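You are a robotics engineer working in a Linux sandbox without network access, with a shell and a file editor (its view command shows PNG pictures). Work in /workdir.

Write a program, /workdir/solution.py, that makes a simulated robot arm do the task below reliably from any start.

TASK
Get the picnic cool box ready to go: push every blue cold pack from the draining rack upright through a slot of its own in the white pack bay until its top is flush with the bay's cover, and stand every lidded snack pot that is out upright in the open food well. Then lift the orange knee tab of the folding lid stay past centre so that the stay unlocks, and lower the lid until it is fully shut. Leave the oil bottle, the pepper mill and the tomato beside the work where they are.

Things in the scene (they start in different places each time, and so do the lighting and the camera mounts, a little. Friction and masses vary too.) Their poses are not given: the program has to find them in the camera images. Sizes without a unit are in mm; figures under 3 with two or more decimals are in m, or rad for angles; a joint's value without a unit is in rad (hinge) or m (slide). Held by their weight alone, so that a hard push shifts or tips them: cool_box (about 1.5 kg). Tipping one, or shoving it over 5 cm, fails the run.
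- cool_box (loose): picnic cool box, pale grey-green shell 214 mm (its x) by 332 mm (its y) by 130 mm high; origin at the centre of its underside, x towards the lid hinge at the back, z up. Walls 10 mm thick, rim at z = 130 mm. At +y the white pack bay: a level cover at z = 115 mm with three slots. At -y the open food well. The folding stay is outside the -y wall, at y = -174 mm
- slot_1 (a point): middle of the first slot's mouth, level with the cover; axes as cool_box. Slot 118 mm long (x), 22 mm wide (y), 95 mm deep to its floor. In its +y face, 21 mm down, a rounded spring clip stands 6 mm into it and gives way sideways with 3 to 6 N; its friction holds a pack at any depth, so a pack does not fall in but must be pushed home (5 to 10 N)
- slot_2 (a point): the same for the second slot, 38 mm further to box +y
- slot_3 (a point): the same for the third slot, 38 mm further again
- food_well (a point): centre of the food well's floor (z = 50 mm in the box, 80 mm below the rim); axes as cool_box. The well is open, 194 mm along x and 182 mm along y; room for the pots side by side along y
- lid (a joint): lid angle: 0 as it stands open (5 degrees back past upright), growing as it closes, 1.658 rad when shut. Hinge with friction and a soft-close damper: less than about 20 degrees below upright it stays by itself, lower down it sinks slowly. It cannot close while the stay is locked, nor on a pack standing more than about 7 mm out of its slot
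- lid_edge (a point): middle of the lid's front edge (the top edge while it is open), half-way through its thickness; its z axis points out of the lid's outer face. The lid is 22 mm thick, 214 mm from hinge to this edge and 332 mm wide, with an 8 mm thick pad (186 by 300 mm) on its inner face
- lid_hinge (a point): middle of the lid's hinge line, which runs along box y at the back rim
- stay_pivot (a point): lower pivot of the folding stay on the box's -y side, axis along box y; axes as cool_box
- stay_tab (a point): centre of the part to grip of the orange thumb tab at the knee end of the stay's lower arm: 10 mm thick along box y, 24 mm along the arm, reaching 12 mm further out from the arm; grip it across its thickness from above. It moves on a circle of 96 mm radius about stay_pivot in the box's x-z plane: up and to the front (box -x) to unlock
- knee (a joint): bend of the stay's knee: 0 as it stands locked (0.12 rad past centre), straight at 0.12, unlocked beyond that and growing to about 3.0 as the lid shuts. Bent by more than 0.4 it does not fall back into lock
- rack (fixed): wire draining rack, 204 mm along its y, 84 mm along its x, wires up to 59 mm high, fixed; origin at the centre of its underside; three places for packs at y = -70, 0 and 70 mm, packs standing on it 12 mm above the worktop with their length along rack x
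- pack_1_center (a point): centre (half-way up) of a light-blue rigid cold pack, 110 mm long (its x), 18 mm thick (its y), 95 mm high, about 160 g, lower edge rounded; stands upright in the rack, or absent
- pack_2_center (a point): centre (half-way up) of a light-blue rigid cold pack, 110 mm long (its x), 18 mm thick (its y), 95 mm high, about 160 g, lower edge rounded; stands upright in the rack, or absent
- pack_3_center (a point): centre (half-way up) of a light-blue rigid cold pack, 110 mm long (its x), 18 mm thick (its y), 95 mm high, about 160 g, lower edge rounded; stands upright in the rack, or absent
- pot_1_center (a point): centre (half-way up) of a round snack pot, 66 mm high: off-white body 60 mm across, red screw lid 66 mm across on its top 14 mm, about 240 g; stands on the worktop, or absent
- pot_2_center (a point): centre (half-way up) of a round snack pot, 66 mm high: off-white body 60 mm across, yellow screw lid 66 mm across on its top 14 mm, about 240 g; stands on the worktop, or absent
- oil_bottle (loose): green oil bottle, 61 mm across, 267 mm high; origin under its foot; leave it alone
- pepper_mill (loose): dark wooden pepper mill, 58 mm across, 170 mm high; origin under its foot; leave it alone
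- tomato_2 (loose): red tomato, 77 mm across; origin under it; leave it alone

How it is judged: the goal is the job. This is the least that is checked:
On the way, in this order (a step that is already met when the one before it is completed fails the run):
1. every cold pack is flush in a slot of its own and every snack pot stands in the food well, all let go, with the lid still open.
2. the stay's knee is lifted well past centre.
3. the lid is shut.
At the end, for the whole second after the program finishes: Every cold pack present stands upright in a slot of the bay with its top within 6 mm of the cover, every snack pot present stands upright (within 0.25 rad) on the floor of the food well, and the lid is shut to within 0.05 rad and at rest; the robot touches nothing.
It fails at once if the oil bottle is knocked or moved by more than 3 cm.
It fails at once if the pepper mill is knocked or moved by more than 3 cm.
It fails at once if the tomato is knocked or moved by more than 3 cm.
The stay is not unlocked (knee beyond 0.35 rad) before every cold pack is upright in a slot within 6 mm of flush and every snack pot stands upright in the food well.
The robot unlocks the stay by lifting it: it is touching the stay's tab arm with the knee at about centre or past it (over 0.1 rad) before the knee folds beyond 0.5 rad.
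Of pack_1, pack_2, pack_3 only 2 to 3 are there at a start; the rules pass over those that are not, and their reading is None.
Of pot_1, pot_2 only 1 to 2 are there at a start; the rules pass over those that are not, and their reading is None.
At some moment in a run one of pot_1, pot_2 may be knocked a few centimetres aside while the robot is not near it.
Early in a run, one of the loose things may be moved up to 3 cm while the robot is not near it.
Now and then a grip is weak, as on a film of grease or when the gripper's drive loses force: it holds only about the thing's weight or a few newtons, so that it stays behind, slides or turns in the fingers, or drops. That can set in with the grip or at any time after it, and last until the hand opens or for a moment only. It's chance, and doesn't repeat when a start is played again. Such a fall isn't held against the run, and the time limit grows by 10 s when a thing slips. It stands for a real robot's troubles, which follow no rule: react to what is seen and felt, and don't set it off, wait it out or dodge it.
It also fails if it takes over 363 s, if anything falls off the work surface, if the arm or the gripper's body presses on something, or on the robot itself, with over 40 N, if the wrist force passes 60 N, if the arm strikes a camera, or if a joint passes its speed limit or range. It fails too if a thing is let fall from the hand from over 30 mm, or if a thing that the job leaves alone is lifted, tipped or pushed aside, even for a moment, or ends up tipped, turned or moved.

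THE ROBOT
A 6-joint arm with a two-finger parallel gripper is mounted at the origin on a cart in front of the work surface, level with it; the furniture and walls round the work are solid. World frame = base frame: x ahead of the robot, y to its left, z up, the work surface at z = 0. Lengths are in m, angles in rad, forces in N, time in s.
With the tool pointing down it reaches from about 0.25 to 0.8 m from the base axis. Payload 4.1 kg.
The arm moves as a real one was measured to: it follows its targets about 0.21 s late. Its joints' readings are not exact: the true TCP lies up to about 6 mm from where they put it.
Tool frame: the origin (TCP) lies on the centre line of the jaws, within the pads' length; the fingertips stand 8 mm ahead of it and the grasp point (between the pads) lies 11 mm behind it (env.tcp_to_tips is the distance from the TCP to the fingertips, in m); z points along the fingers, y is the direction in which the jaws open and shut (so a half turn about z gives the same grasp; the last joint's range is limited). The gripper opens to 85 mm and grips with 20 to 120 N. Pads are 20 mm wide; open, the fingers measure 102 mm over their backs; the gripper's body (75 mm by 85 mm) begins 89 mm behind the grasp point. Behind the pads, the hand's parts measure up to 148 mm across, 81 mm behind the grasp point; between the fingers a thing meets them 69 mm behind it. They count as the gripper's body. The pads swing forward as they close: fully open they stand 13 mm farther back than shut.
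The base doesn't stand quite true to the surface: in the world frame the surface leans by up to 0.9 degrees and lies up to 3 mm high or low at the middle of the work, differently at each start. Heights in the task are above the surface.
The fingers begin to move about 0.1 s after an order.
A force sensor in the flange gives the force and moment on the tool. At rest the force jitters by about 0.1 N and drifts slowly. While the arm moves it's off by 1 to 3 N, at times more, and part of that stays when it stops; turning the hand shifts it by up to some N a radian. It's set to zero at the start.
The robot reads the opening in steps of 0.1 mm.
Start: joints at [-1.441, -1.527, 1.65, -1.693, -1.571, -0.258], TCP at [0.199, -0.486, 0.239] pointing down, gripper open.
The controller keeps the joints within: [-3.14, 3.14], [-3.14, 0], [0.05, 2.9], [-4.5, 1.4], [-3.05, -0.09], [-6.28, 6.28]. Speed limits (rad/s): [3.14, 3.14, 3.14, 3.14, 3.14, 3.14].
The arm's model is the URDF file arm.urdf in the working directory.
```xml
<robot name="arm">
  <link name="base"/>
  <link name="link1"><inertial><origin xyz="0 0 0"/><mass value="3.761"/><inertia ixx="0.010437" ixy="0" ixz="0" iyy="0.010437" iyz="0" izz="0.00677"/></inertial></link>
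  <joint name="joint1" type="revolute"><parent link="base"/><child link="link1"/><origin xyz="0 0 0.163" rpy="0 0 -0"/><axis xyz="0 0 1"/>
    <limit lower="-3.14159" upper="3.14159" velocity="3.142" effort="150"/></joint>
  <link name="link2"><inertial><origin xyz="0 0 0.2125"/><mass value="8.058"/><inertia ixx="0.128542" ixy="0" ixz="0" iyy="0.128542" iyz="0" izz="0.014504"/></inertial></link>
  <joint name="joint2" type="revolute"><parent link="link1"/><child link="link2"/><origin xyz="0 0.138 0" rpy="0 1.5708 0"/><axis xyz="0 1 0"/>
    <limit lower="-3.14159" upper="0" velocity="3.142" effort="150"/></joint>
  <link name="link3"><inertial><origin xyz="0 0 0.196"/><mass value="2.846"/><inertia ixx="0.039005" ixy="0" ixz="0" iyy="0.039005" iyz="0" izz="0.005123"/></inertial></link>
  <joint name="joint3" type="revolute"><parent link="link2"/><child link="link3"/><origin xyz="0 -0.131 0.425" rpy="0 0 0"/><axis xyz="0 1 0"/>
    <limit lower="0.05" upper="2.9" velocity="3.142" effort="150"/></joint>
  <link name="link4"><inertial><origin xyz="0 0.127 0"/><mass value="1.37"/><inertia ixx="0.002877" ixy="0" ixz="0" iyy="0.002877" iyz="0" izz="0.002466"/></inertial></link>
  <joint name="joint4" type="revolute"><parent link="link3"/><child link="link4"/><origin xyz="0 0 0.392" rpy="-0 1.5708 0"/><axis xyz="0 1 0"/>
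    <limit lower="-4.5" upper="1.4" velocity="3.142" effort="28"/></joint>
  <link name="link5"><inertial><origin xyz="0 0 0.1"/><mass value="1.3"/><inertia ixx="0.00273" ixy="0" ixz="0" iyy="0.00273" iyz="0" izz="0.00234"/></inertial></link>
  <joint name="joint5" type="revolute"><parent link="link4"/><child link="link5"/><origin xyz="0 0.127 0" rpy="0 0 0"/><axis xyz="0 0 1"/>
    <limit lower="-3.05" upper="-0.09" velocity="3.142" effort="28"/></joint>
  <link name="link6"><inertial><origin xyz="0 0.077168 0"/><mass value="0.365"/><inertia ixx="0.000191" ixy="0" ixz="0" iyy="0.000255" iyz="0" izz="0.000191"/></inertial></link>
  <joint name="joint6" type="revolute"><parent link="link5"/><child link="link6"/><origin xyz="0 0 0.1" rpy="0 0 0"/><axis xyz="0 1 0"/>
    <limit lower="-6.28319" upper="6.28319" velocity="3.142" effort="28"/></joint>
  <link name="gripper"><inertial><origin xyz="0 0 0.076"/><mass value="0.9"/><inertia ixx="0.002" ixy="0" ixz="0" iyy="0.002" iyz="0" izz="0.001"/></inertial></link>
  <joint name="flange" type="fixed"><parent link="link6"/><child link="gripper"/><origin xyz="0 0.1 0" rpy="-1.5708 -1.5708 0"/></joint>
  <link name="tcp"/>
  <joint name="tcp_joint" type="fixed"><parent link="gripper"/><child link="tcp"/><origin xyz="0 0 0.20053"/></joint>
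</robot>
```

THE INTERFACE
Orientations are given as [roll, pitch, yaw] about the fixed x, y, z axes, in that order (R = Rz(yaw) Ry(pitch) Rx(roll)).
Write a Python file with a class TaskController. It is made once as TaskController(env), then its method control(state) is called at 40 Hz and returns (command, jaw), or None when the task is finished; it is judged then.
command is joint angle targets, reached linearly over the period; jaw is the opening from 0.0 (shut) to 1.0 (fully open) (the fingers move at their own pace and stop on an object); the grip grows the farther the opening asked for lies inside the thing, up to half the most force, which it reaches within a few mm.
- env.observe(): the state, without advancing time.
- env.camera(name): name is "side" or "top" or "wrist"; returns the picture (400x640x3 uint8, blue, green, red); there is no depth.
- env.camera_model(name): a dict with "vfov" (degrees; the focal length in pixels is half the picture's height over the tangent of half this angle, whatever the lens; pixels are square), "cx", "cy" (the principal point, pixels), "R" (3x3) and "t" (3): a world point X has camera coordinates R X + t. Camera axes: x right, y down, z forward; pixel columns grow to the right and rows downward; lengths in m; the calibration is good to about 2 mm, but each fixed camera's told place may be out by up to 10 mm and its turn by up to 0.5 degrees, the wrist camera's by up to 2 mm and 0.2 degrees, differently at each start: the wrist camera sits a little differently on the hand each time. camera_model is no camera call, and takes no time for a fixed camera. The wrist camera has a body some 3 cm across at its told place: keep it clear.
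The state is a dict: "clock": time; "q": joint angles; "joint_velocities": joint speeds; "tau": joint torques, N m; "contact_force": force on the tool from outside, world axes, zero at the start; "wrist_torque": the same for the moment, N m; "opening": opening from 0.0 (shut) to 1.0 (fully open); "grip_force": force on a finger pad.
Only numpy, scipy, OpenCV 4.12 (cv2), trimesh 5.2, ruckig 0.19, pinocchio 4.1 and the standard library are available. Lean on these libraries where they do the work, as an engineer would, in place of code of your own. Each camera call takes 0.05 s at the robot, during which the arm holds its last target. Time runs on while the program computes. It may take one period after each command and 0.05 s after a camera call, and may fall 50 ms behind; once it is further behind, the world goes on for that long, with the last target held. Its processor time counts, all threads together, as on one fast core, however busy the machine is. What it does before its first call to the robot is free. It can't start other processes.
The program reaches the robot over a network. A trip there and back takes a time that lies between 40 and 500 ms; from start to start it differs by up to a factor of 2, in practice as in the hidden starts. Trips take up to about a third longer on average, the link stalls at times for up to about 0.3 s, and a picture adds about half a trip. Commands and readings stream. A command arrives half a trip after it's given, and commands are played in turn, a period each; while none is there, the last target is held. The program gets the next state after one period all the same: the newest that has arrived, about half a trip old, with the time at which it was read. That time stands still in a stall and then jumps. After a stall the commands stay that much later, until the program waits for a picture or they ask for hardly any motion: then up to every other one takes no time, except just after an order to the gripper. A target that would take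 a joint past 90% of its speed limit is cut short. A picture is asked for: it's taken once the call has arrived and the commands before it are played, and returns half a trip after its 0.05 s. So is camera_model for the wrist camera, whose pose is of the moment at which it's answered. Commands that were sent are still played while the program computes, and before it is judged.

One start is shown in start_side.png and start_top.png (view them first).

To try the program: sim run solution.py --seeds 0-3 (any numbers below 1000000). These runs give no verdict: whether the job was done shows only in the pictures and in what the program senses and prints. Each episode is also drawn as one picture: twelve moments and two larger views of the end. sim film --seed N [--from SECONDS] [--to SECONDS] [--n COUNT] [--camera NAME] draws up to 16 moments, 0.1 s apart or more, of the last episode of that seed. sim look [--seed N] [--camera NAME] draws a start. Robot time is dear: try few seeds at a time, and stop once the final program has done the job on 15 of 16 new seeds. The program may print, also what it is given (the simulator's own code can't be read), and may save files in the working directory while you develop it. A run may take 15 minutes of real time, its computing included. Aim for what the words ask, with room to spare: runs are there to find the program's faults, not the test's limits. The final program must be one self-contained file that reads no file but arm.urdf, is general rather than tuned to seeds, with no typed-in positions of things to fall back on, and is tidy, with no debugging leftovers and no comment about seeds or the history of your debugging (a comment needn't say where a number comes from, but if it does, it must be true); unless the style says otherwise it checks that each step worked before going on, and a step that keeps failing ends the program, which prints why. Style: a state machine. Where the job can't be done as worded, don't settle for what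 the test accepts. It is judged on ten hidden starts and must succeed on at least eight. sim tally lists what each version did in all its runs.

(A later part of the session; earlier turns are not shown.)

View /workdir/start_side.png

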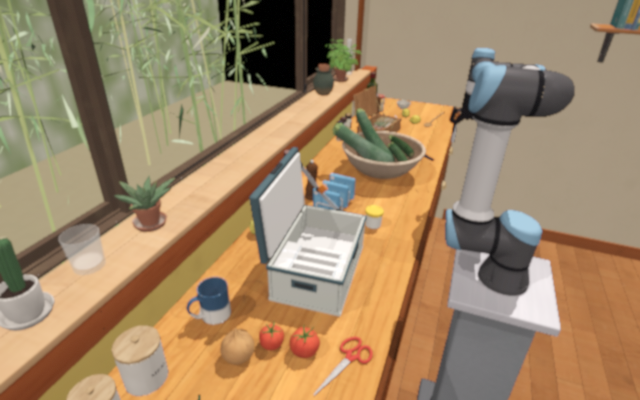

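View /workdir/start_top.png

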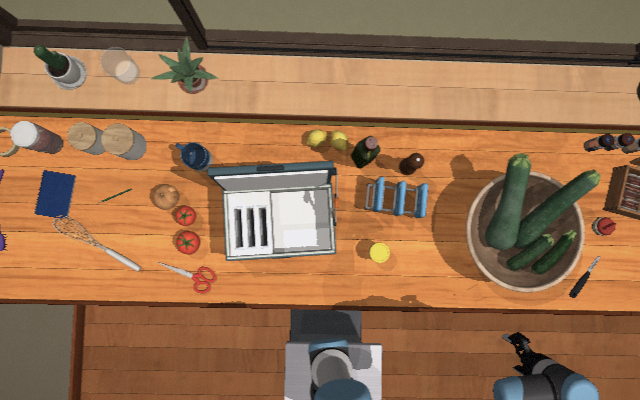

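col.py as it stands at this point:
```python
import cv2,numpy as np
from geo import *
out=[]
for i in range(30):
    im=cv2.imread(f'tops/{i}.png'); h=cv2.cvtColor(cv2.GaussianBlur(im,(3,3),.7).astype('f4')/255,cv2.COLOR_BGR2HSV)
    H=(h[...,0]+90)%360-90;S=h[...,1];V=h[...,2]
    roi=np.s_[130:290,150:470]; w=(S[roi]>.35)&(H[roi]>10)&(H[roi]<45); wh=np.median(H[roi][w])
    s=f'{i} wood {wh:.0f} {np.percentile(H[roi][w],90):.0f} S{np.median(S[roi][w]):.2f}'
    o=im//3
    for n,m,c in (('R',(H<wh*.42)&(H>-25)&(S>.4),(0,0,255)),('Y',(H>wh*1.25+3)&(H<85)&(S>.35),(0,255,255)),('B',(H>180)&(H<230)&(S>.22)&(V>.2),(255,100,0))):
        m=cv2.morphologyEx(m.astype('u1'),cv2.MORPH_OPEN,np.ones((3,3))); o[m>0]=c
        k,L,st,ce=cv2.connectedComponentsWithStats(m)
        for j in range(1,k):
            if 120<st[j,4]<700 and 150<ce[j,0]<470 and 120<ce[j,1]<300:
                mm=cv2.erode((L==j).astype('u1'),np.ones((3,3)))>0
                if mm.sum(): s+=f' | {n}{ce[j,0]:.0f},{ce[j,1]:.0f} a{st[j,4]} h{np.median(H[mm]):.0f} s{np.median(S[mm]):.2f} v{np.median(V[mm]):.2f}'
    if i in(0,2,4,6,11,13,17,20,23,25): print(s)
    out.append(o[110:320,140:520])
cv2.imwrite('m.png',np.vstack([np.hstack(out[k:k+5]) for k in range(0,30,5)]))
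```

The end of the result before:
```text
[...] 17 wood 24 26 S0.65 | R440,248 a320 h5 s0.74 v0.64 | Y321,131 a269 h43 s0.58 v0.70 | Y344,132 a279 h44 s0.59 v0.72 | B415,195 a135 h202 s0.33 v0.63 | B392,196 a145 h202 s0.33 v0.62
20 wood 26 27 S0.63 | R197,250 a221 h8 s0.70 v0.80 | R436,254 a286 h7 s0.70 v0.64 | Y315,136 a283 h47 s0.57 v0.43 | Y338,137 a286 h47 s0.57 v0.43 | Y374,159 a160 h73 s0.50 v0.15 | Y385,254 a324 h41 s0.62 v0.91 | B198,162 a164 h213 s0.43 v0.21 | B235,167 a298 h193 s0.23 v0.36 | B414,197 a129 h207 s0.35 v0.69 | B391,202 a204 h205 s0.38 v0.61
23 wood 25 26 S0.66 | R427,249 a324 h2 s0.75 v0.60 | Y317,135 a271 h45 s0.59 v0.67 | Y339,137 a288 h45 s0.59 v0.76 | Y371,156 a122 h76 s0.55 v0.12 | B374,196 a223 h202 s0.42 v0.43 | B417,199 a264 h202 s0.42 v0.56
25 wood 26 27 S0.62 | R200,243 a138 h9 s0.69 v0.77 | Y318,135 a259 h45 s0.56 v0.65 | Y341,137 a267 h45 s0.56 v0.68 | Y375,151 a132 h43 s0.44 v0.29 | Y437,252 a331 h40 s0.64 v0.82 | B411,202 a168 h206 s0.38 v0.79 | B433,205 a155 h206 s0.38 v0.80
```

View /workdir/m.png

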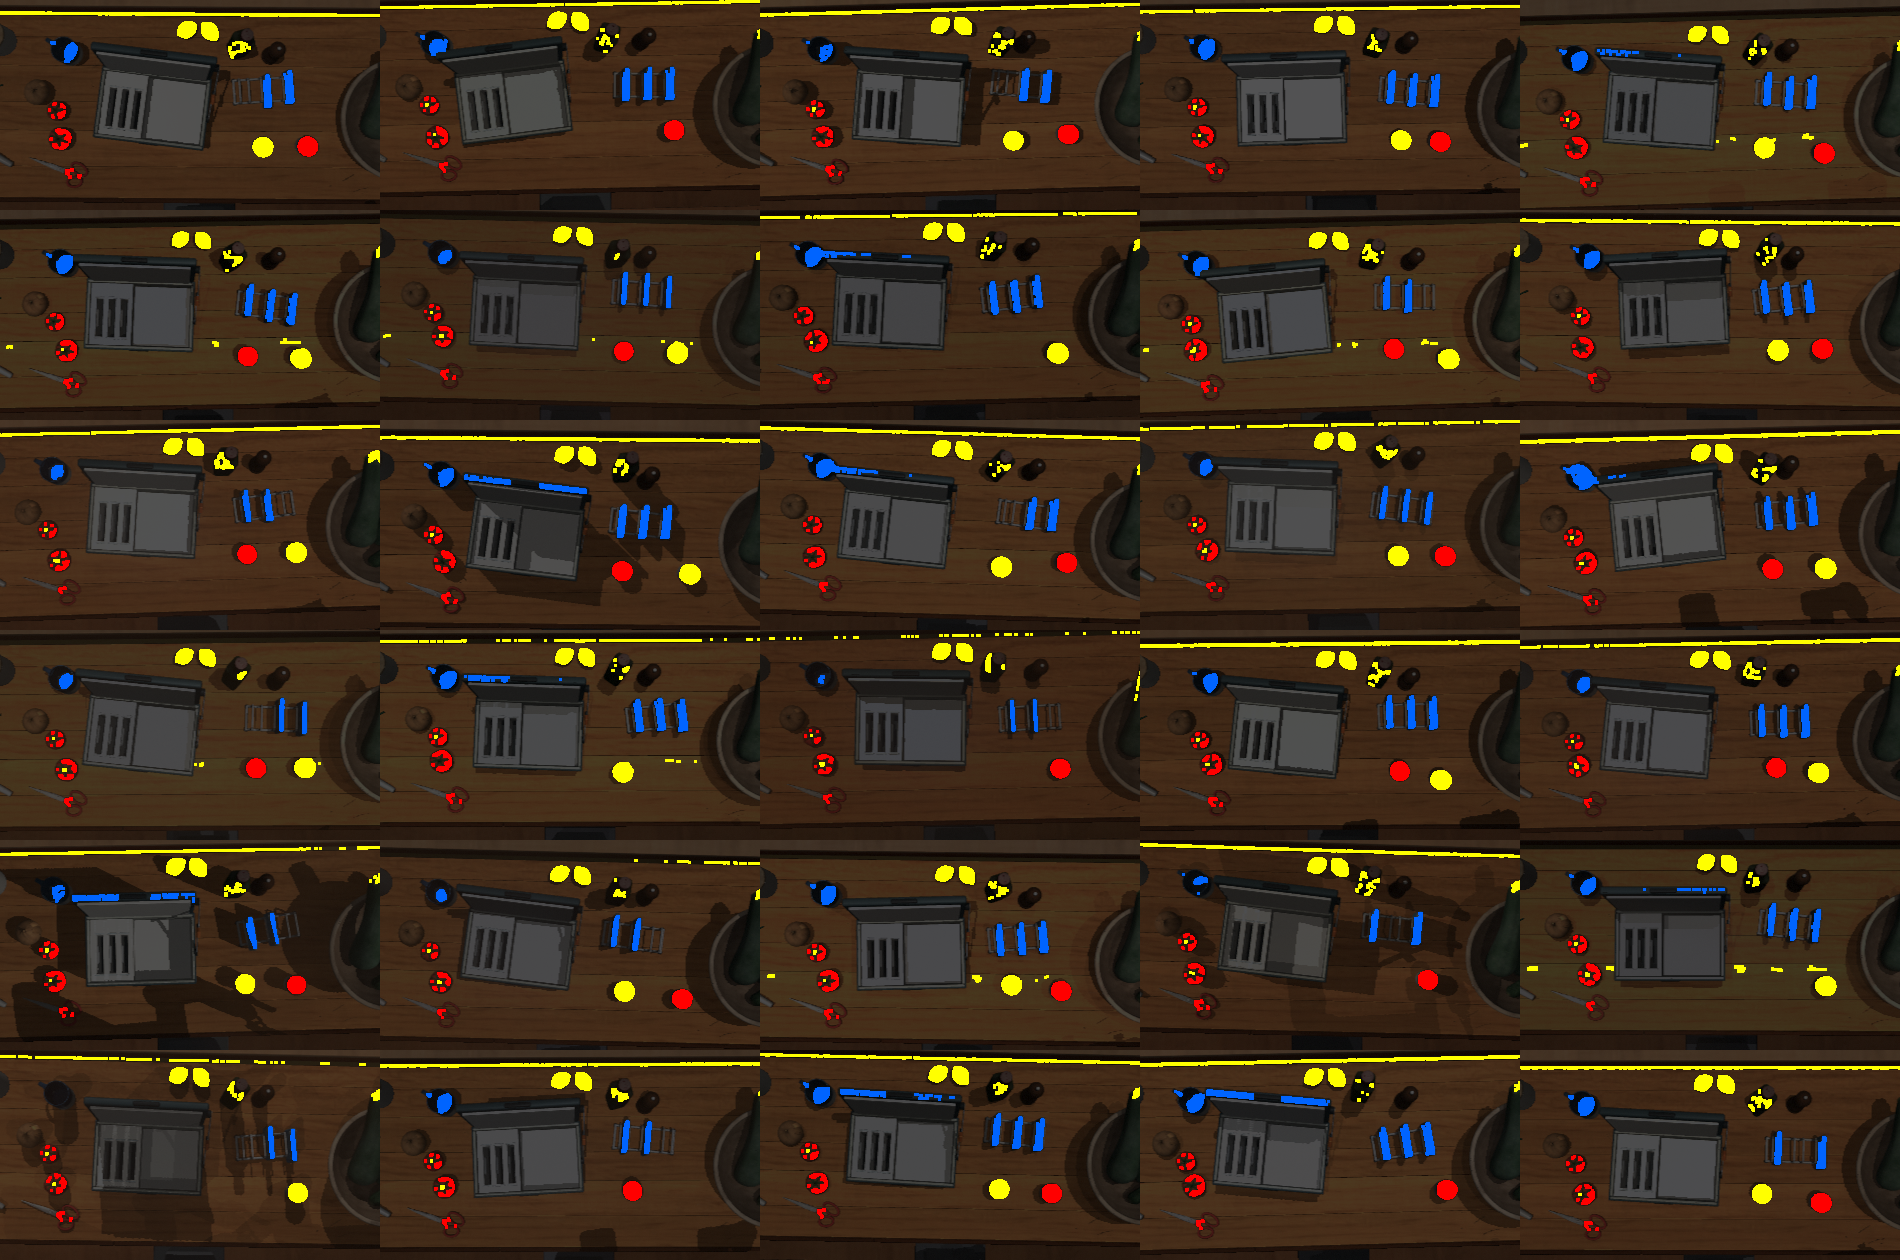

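```bash
cd /workdir; cat > part1.py <<'E'
"""Pack a picnic cool box: cold packs into their slots, snack pots into the well, unlock the stay, shut the lid.

The top camera tells roughly where things are. Everything is measured again with the wrist camera just
before it is touched, so that errors of the arm's joint readings largely cancel. Contacts are made by feel.
Lengths are in m, angles in rad, forces in N; poses are 4x4 matrices.
"""
import itertools
from collections import Counter
from functools import cached_property

import cv2
import numpy as np
import pinocchio as pin
from scipy.ndimage import uniform_filter1d
from scipy.optimize import least_squares
from scipy.spatial.transform import Rotation

cv2.setNumThreads(1)

PERIOD = 0.025
JAW_SPAN = 0.085
TIP_RETREAT = 0.013                      # how much farther back the fingertips stand when fully open

# The cool box, in its own frame.
COVER_Z, RIM_Z, WELL_Z = 0.115, 0.130, 0.050
SLOT_X, SLOT_YS = -0.010, (0.051, 0.089, 0.127)
SLOT_HALF = (0.059, 0.011)
SEAL = (0.1035, 0.1625, 0.128)           # half sizes and height of the line between the pale rim and its dark band
WELL_Y, WELL_HALF = -0.065, (0.097, 0.091)
STAY_Y = -0.174

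PACK_HALF = np.array([0.055, 0.009, 0.0475])
PACK_ROUNDING = 0.006
RACK_SEAT = 0.012
POT_HEIGHT, POT_LID_RADIUS, POT_LID_HEIGHT = 0.066, 0.033, 0.014


class StepFailed(Exception):
    """A step did not have the effect it should have had."""


# ---------------------------------------------------------------- geometry

def pose(x=0.0, y=0.0, z=0.0, roll=0.0, pitch=0.0, yaw=0.0):
    result = np.eye(4)
    result[:3, :3] = pin.rpy.rpyToMatrix(roll, pitch, yaw)
    result[:3, 3] = x, y, z
    return result


def coordinates(matrix):
    """The inverse of pose()."""
    return np.r_[matrix[:3, 3], pin.rpy.matrixToRpy(matrix[:3, :3].copy())]


def transform(matrix, points):
    return np.asarray(points) @ matrix[:3, :3].T + matrix[:3, 3]


def local(frame, points):
    return transform(np.linalg.inv(frame), points)


def hand(x, y, z, pitch=0.0, yaw=0.0):
    """The tool pointing down, its jaws along y and its camera towards -x."""
    return pose(x, y, z, 0.0, pitch, yaw) @ np.diag([-1.0, 1.0, -1.0, 1.0])


def raised(matrix, height):
    return pose(z=height) @ matrix


def corners(*ranges):
    return np.array(list(itertools.product(*ranges)), float)


def unit(vectors):
    return vectors / np.linalg.norm(vectors, axis=-1, keepdims=True)


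# ---------------------------------------------------------------- pictures

class View:
    """A picture with its camera's geometry; `hidden` are point clouds whose hulls block the view."""

    def __init__(self, image, model, world_to_camera, hidden=()):
        self.image = image
        self.focal = image.shape[0] / 2 / np.tan(np.radians(model["vfov"]) / 2)
        self.principal = np.array([model["cx"], model["cy"]])
        self.world_to_camera = world_to_camera
        self.origin = np.linalg.inv(world_to_camera)[:3, 3]
        self.clear = np.zeros(image.shape[:2], np.uint8)
        self.clear[3:-3, 3:-3] = 1
        for cloud in hidden:
            self.clear[self.silhouette(cloud)] = 0

    def project(self, points):
        seen = transform(self.world_to_camera, points)
        return self.focal * seen[..., :2] / seen[..., 2:] + self.principal

    def on_plane(self, pixels, frame, value, axis=2):
        """Where the pixels' rays meet the plane `axis` = `value` of `frame`, in that frame."""
        flat = (np.asarray(pixels, float) - self.principal) / self.focal
        camera = np.linalg.inv(self.world_to_camera @ frame)
        rays = np.concatenate([flat, np.ones_like(flat[..., :1])], axis=-1) @ camera[:3, :3].T
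        return camera[:3, 3] + rays * (value - camera[axis, 3]) / rays[..., axis:axis + 1]

    def silhouette(self, cloud):
        mask = np.zeros(self.image.shape[:2], np.uint8)
        cv2.fillConvexPoly(mask, cv2.convexHull(np.rint(self.project(cloud)).astype(np.int32)), 1)
        return mask > 0

    @staticmethod
    def sample(channel, pixels):
        grid = pixels.astype(np.float32).reshape(-1, pixels.shape[-2], 2)
        return cv2.remap(channel, grid, None, cv2.INTER_LINEAR).reshape(pixels.shape[:-1])

    @cached_property
    def smooth(self):
        return cv2.GaussianBlur(self.image.astype(np.float32) / 255, (5, 5), 0.7)

    @cached_property
    def brightness(self):
        """Logarithmic, so that an edge is as strong in shadow as in light."""
        return np.log(self.smooth.mean(axis=2) + 0.04)

    @cached_property
    def blueness(self):
        blue, _, red = cv2.split(self.smooth)
        return np.clip((blue - red) / (blue + red + 0.12), 0.0, None)

    @cached_property
    def hsv(self):
        hue, saturation, value = cv2.split(cv2.cvtColor(self.smooth, cv2.COLOR_BGR2HSV))
        return (hue + 90) % 360 - 90, saturation, value

    def mask(self, colour):
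        """Pixels of a colour. Warm hues are judged against the worktop's, which shifts with the light."""
        hue, saturation, value = self.hsv
        if colour == "blue":
            found = (hue > 185) & (hue < 225) & (saturation > 0.25) & (value > 0.15)
        else:
            wood = np.median(hue[(saturation > 0.35) & (hue > 15) & (hue < 42)])
            low, high = {"red": (-25, 0.45 * wood), "yellow": (1.2 * wood + 3, 80)}[colour]
            found = (hue > low) & (hue < high) & (saturation > 0.35) & (value > 0.12)
        return cv2.morphologyEx(found.astype(np.uint8), cv2.MORPH_OPEN, np.ones((3, 3)))


def outlines(mask, min_area):
    found, _ = cv2.findContours(mask, cv2.RETR_EXTERNAL, cv2.CHAIN_APPROX_NONE)
    return [contour[:, 0] for contour in found if cv2.contourArea(contour) >= min_area]


# ---------------------------------------------------------------- fitting models to edges
# An edge model maps (view, pose) to points on the thing, the picture directions in which the
# channel falls across them, and their standard errors in pixels.

def box_lines():
    """Points on the box's edges, the direction of each edge, its darker side and its error."""
    rows = []

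    def line(start, end, dark, error):
        start, end = np.array(start), np.array(end)
        count = int(np.linalg.norm(end - start) / (0.005 * max(1.0, 1.5 * error)))
        for share in (np.arange(count) + 1) / (count + 1):
            rows.append([*(start + share * (end - start)), *unit(end - start), *dark, error])

    (long, wide), (front, side, top) = SLOT_HALF, SEAL
    for sign in (-1, 1):
        for y in SLOT_YS:
            edge_x, edge_y = SLOT_X + sign * long, y + sign * wide
            line((SLOT_X - long, edge_y, COVER_Z), (SLOT_X + long, edge_y, COVER_Z), (0, -sign, 0), 0.5)
            line((edge_x, y - wide, COVER_Z), (edge_x, y + wide, COVER_Z), (-sign, 0, 0), 0.5)
        line((-front, sign * side, top), (0.8 * front, sign * side, top), (0, sign, 0), 1.2)
    line((-front, -side, top), (-front, side, top), (-1, 0, 0), 1.2)
    rows = np.array(rows)
    return rows[:, :3], rows[:, 3:6], rows[:, 6:9], rows[:, 9]


BOX_LINES = box_lines()


def box_edges(view, box):
    points, along, dark, errors = BOX_LINES
    here, ahead, aside = (view.project(transform(box, points + 0.001 * step)) for step in (0, along, dark))
    normals = unit(ahead - here)[:, ::-1] * (1, -1)
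    return points, normals * np.sign(np.sum(normals * (aside - here), axis=1))[:, None], errors


def pack_cloud():
    directions = unit(np.array([d for d in corners(*[(-1, -0.45, 0, 0.45, 1)] * 3) if abs(d).max() == 1]))
    return np.vstack([sign * (PACK_HALF - PACK_ROUNDING) + PACK_ROUNDING * directions[(directions * sign >= 0).all(1)]
                      for sign in corners(*[(-1, 1)] * 3)])


PACK_CLOUD = pack_cloud()


def pack_edges(view, pack):
    """The outline of a pack, a point every few pixels."""
    pixels = view.project(transform(pack, PACK_CLOUD))
    ring = cv2.convexHull(pixels.astype(np.float32), returnPoints=False)[:, 0]
    ring = np.r_[ring, ring[0]]
    sides = np.diff(pixels[ring], axis=0)
    arc = np.r_[0, np.cumsum(np.linalg.norm(sides, axis=1))]
    stations = np.arange(0.0, arc[-1], 3.0)
    points = np.column_stack([np.interp(stations, arc, axis) for axis in PACK_CLOUD[ring].T])
    normals = unit(sides[np.searchsorted(arc, stations, side="right") - 1])[:, ::-1] * (1, -1)
    return points, normals, np.full(len(points), 0.6)


def search_edges(view, channel, model, guess, shifts, yaws, blur):
    """The pose among the shifted and turned guesses whose edges best match the picture."""
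    best_score, best = -np.inf, guess
    for yaw in yaws:
        turned = guess @ pose(yaw=yaw)
        points, normals, _ = model(view, turned)
        pixels = view.project(transform(turned, points + shifts[:, None]))
        fall = view.sample(channel, pixels - blur * normals) - view.sample(channel, pixels + blur * normals)
        scores = (np.clip(fall, -0.3, 0.3) * view.sample(view.clear, pixels)).sum(axis=1)
        if scores.max() > best_score:
            best_score, best = scores.max(), turned @ pose(*shifts[scores.argmax()])
    return best


def fit_edges(view, channel, model, guess, spread, reaches, contrast, start=None):
    """Refine a pose known to within `spread`; returns it and the share of its visible edges that match."""
    step = np.zeros(6) if start is None else coordinates(np.linalg.inv(guess) @ start)
    for reach in reaches:
        current = guess @ pose(*step)
        points, normals, errors = model(view, current)
        pixels = view.project(transform(current, points))
        visible = view.sample(view.clear, pixels) > 0
        if visible.sum() < 12:
            return current, 0.0
        offsets = np.arange(-reach - 1.25, reach + 1.3, 0.25)
        profiles = view.sample(channel, pixels[:, None] + offsets[:, None] * normals[:, None])
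        fall, offsets = profiles[:, :-8] - profiles[:, 8:], offsets[4:-4]
        peaks = (fall * np.exp(-0.5 * (offsets / reach) ** 2)).argmax(axis=1)
        near = abs(offsets - offsets[peaks, None]) <= 0.75
        peaks = np.where(near, fall, -np.inf).argmax(axis=1)
        used = visible & (fall[np.arange(len(fall)), peaks] > contrast) & (abs(offsets[peaks]) <= reach)
        targets = (pixels + offsets[peaks, None] * normals)[used]
        points, normals, scales = points[used], normals[used], np.maximum(errors[used], reach / 4)

        def misfit(trial):
            return np.sum((view.project(transform(guess @ pose(*trial), points)) - targets) * normals, axis=1) / scales

        def residuals(trial):
            error = misfit(trial)
            return np.r_[0.6 * np.sign(error) * np.sqrt(np.log1p(error ** 2)), trial / spread]

        step = least_squares(residuals, step, x_scale=spread, max_nfev=12, xtol=1e-4, ftol=1e-4).x
    return guess @ pose(*step), np.sum(abs(misfit(step)) < 2) / visible.sum()


def square_grid(reach, spacing):
    steps = np.arange(-reach, reach + spacing / 2, spacing)
    return corners(steps, steps, [0.0])


# ---------------------------------------------------------------- finding things

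def within_reach(point):
    return point[0] > 0.2 and 0.25 < np.hypot(point[0], point[1]) < 0.78


def find_box(view):
    """The box in the top view: the thickest grey patch in reach, then its rim and slots."""
    _, saturation, value = view.hsv
    pixels = np.dstack(np.meshgrid(np.arange(value.shape[1]), np.arange(value.shape[0])))
    ground = view.on_plane(pixels, np.eye(4), COVER_Z)
    grey = (saturation < 0.3) & (ground[..., 0] > 0.25) & (np.hypot(ground[..., 0], ground[..., 1]) < 0.85)
    size = int(0.3 * view.focal / view.origin[2])
    density = cv2.blur((grey * value).astype(np.float32), (size, size))
    x, y, _ = ground[np.unravel_index(density.argmax(), density.shape)]
    rough = search_edges(view, view.brightness, box_edges, pose(x, y), square_grid(0.08, 0.005),
                         np.arange(-0.6, 0.61, 0.04), 1.2)
    return fit_edges(view, view.brightness, box_edges, rough, np.array([0.01, 0.01, 0.003, 0.003, 0.003, 0.05]),
                     (2, 1.5), 0.05)


def refine_box(view, guess, slack):
    """The box in a wrist view, when it is within `slack` of the guess."""
    start = search_edges(view, view.brightness, box_edges, guess, square_grid(slack, 0.002),
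                         np.arange(-2, 3) * slack, 2.5)
    return fit_edges(view, view.brightness, box_edges, guess, np.array([slack, slack, 0.006, 0.01, 0.01, 0.05]),
                     (5, 3, 2, 1.5), 0.05, start)


def find_packs(view, ground):
    """Rough poses of the blue bars that have the size of an upright pack seen from above."""
    packs = []
    for outline in outlines(view.mask("blue"), 40):
        flat = view.on_plane(outline, ground, RACK_SEAT + 1.6 * PACK_HALF[2])[:, :2]
        centre, sizes, angle = cv2.minAreaRect((1000 * flat).astype(np.float32))
        yaw = np.radians(angle + (90 if sizes[1] > sizes[0] else 0))
        pack = ground @ pose(*np.array(centre) / 1000, RACK_SEAT + PACK_HALF[2], yaw=(yaw + np.pi / 2) % np.pi - np.pi / 2)
        if 85 < max(sizes) < 160 and min(sizes) < 0.5 * max(sizes) and within_reach(pack[:3, 3]):
            packs.append(pack)
    return packs


def find_pots(view, ground):
    """The feet of the pots standing on `ground`, by colour: their lids are plain discs of a known size."""
    pots = {}
    for colour in ("red", "yellow"):
        mask = view.mask(colour)
        depth = cv2.distanceTransform(mask, cv2.DIST_L2, cv2.DIST_MASK_PRECISE)
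        best = np.inf
        for outline in outlines(mask, 150):
            left, top, width, height = cv2.boundingRect(outline)
            window = depth[top:top + height, left:left + width]
            middle = np.unravel_index(window.argmax(), window.shape)[::-1] + np.array([left, top])
            centre = view.on_plane(middle, ground, POT_HEIGHT - POT_LID_HEIGHT / 2)
            scale = transform(view.world_to_camera @ ground, centre)[2] / view.focal
            error = abs(window.max() * scale / POT_LID_RADIUS - 1)
            if error < min(best, 0.15) and within_reach(transform(ground, centre)):
                rim = view.on_plane(outline, ground, centre[2])[:, :2]
                fit = least_squares(lambda c: np.linalg.norm(rim - c[:2], axis=1) - c[2],
                                    [*centre[:2], POT_LID_RADIUS], loss="cauchy", f_scale=0.002)
                if np.median(abs(fit.fun)) < 0.0016:
                    best, pots[colour] = error, transform(ground, [*fit.x[:2], 0.0])
    return pots
E
cat > t1.py <<'E'
from part1 import *
import pickle,time
np.set_printoptions(precision=4,suppress=True,linewidth=160)
D=pickle.load(open('d/a_0.pkl','rb'))['shots']
def V(s,im=None):
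    W=np.eye(4);W[:3,:3]=s['cm']['R'];W[:3,3]=s['cm']['t'];return View(s['im'] if im is None else im,s['cm'],W)
def draw(v,model,T,o,k=1,c=(0,255,0)):
    p,n,_=model(v,T)
    for u in v.project(transform(T,p)): cv2.circle(o,tuple(np.rint((u+.5)*k-.5).astype(int)),0 if k==1 else 1,c,-1)
if __name__=='__main__':
  out=[]
  for i in range(30):
    v=V(D[0],cv2.imread(f'tops/{i}.png'));t=time.time()
    B,q=find_box(v);o=v.image.copy();draw(v,box_edges,B,o)
    pk=find_packs(v,np.eye(4));po=find_pots(v,np.eye(4))
    print(i,coordinates(B)[[0,1,5]],round(q,2),[coordinates(p)[[0,1,5]].round(2).tolist() for p in pk],{k:p[:2].round(2).tolist() for k,p in po.items()},round(time.time()-t,2))
    out.append(o[110:320,140:520])
  cv2.imwrite('m.png',np.vstack([np.hstack(out[k:k+5]) for k in range(0,30,5)]))
  B,q=find_box(V(D[0]));out=[]
  for i in range(4,12):
    v=V(D[i]);t=time.time();B2,q=refine_box(v,B,.03);print(i,coordinates(B2),q,time.time()-t)
    o=cv2.resize(v.image,None,fx=1.5,fy=1.5);draw(v,box_edges,B2,o,1.5);out.append(o)
  cv2.imwrite('m1.png',np.vstack([np.hstack(out[k:k+2]) for k in range(0,8,2)]))
E
python t1.py
```

View /workdir/m1.png

```text
0 [ 0.5715  0.1801 -0.1222] 0.98 [[0.63, -0.18, 0.04], [0.64, -0.25, 0.06]] {'red': [0.45, -0.31], 'yellow': [0.45, -0.17]} 1.92
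1 [0.5905 0.2383 0.1283] 1.0 [[0.65, -0.11, -0.01], [0.65, -0.25, -0.01], [0.65, -0.18, -0.01]] {'red': [0.5, -0.27]} 2.97
2 [ 0.5735  0.1902 -0.0664] 0.96 [[0.64, -0.24, -0.12], [0.65, -0.17, -0.11]] {'red': [0.49, -0.31], 'yellow': [0.47, -0.14]} 2.29
3 [0.5697 0.182  0.0301] 0.87 [[0.63, -0.27, -0.12], [0.63, -0.2, -0.1], [0.64, -0.13, -0.09]] {'red': [0.47, -0.29], 'yellow': [0.47, -0.16]} 2.17
4 [ 0.5637  0.2152 -0.0733] 0.97 [[0.62, -0.26, -0.01], [0.62, -0.18, -0.07], [0.63, -0.12, -0.07]] {'red': [0.43, -0.3]} 2.2
5 [ 0.5817  0.2178 -0.0301] 0.98 [[0.6, -0.25, -0.16], [0.61, -0.19, -0.14], [0.63, -0.12, -0.13]] {'red': [0.45, -0.12]} 1.89
6 [ 0.5891  0.2004 -0.0541] 0.97 [[0.66, -0.25, -0.01], [0.66, -0.18, -0.01], [0.67, -0.11, -0.06]] {'red': [0.47, -0.11]} 2.17
7 [ 0.5911  0.2513 -0.0499] 0.91 [[0.64, -0.07, 0.09], [0.64, -0.14, 0.05], [0.66, -0.21, 0.11]] {'yellow': [0.46, -0.28]} 1.88
8 [0.5589 0.2345 0.0967] 1.0 [[0.64, -0.18, -0.01], [0.65, -0.11, -0.01]] {'red': [0.48, -0.14]} 1.58
9 [0.593  0.1754 0.054 ] 0.95 [[0.63, -0.18, 0.09], [0.64, -0.25, 0.07], [0.64, -0.11, 0.1]] {'red': [0.48, -0.29], 'yellow': [0.47, -0.15]} 1.69
10 [ 0.5956  0.2091 -0.0536] 0.94 [[0.64, -0.11, 0.12], [0.65, -0.18, 0.14]] {'red': [0.49, -0.12], 'yellow': [0.5, -0.27]} 1.73
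11 [ 0.5394  0.2014 -0.1258] 1.0 [[0.59, -0.24, -0.12], [0.59, -0.17, -0.13], [0.6, -0.1, -0.11]] {'red': [0.44, -0.1], 'yellow': [0.43, -0.32]} 1.47
12 [ 0.5714  0.233  -0.1018] 0.99 [[0.62, -0.26, -0.14], [0.62, -0.19, -0.15]] {'red': [0.46, -0.31], 'yellow': [0.45, -0.1]} 1.62
13 [ 0.6026  0.2137 -0.0376] 1.0 [[0.64, -0.25, -0.14], [0.65, -0.17, -0.13], [0.66, -0.1, -0.14]] {'red': [0.49, -0.3], 'yellow': [0.49, -0.15]} 1.75
14 [0.566  0.1961 0.1117] 0.97 [[0.62, -0.19, 0.04], [0.62, -0.12, 0.09], [0.63, -0.26, 0.07]] {'red': [0.44, -0.14], 'yellow': [0.45, -0.3]} 1.81
15 [ 0.5817  0.214  -0.1039] 1.0 [[0.64, -0.29, -0.02], [0.65, -0.22, -0.05]] {'red': [0.48, -0.15], 'yellow': [0.48, -0.3]} 2.01
16 [ 0.585   0.191  -0.0312] 0.97 [[0.65, -0.29, 0.03], [0.65, -0.15, 0.11], [0.65, -0.22, 0.07]] {} 2.23
17 [ 0.5995  0.1862 -0.0129] 0.95 [[0.64, -0.13, 0.04], [0.65, -0.2, 0.05]] {'red': [0.48, -0.29]} 2.28
18 [ 0.5705  0.2006 -0.0932] 0.95 [[0.65, -0.26, -0.01], [0.65, -0.19, 0.03], [0.66, -0.12, 0.04]] {'red': [0.47, -0.16], 'yellow': [0.44, -0.29]} 2.39
19 [ 0.5686  0.2264 -0.0836] 0.97 [[0.63, -0.24, -0.01], [0.63, -0.17, -0.01], [0.63, -0.1, 0.04]] {'red': [0.48, -0.15], 'yellow': [0.47, -0.28]} 2.3
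20 [0.5666 0.216  0.0226] 0.72 [[0.62, -0.13, 0.19]] {'red': [0.46, -0.27], 'yellow': [0.46, -0.11]} 2.4
21 [ 0.5698  0.221  -0.1221] 0.97 [[0.62, -0.15, -0.15], [0.63, -0.08, -0.14]] {'red': [0.41, -0.29], 'yellow': [0.44, -0.11]} 2.28
22 [0.555  0.1829 0.025 ] 0.92 [[0.6, -0.09, 0.06], [0.6, -0.16, 0.09], [0.61, -0.23, 0.05]] {'red': [0.44, -0.29]} 2.18
23 [ 0.594   0.2305 -0.1186] 0.98 [[0.64, -0.21, -0.13], [0.65, -0.07, -0.11]] {'red': [0.47, -0.25]} 2.18
24 [ 0.5812  0.1876 -0.0026] 0.97 [[0.65, -0.27, -0.1], [0.65, -0.2, -0.12], [0.66, -0.13, -0.01]] {} 2.24
25 [ 0.5727  0.1925 -0.0446] 0.99 [[0.62, -0.26, 0.08], [0.62, -0.19, 0.07]] {'yellow': [0.46, -0.28]} 2.23
26 [0.568  0.1944 0.0562] 0.97 [[0.64, -0.18, -0.1], [0.64, -0.11, -0.1]] {'red': [0.47, -0.14]} 2.24
27 [ 0.5991  0.2094 -0.0612] 0.96 [[0.65, -0.22, -0.1], [0.65, -0.15, -0.1], [0.66, -0.08, -0.12]] {'red': [0.46, -0.26], 'yellow': [0.48, -0.09]} 2.23
28 [ 0.5851  0.2454 -0.0899] 1.0 [[0.62, -0.11, 0.14], [0.63, -0.18, 0.16], [0.64, -0.24, 0.16]] {'red': [0.47, -0.31]} 1.8
29 [ 0.5428  0.2001 -0.0562] 0.97 [[0.59, -0.28, -0.02], [0.6, -0.15, -0.06]] {'red': [0.43, -0.29], 'yellow': [0.46, -0.1]} 1.92
4 [ 0.5663  0.1757  0.0062  0.0026  0.0023 -0.1015] 0.9385964912280702 0.35214781761169434
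5 [ 0.5669  0.1758  0.0088 -0.      0.0054 -0.1014] 0.9201680672268907 1.3466379642486572
6 [ 0.5693  0.1766  0.0094 -0.0096  0.006  -0.1082] 0.7941176470588235 0.3463585376739502
7 [ 0.5713  0.178   0.0078  0.0025  0.0042 -0.1045] 0.8820754716981132 0.32918310165405273
8 [ 0.5707  0.1776  0.007   0.0015  0.0007 -0.106 ] 0.7161016949152542 0.34148097038269043
9 [ 0.5706  0.1779  0.0065  0.0025  0.0025 -0.1051] 0.7415254237288136 0.3344449996948242
10 [ 0.5694  0.1744  0.0056  0.0057 -0.0058 -0.1049] 0.9033613445378151 0.33202052116394043
11 [ 0.5695  0.175   0.0042  0.0043 -0.0087 -0.1083] 0.9495798319327731 0.3398091793060303
```

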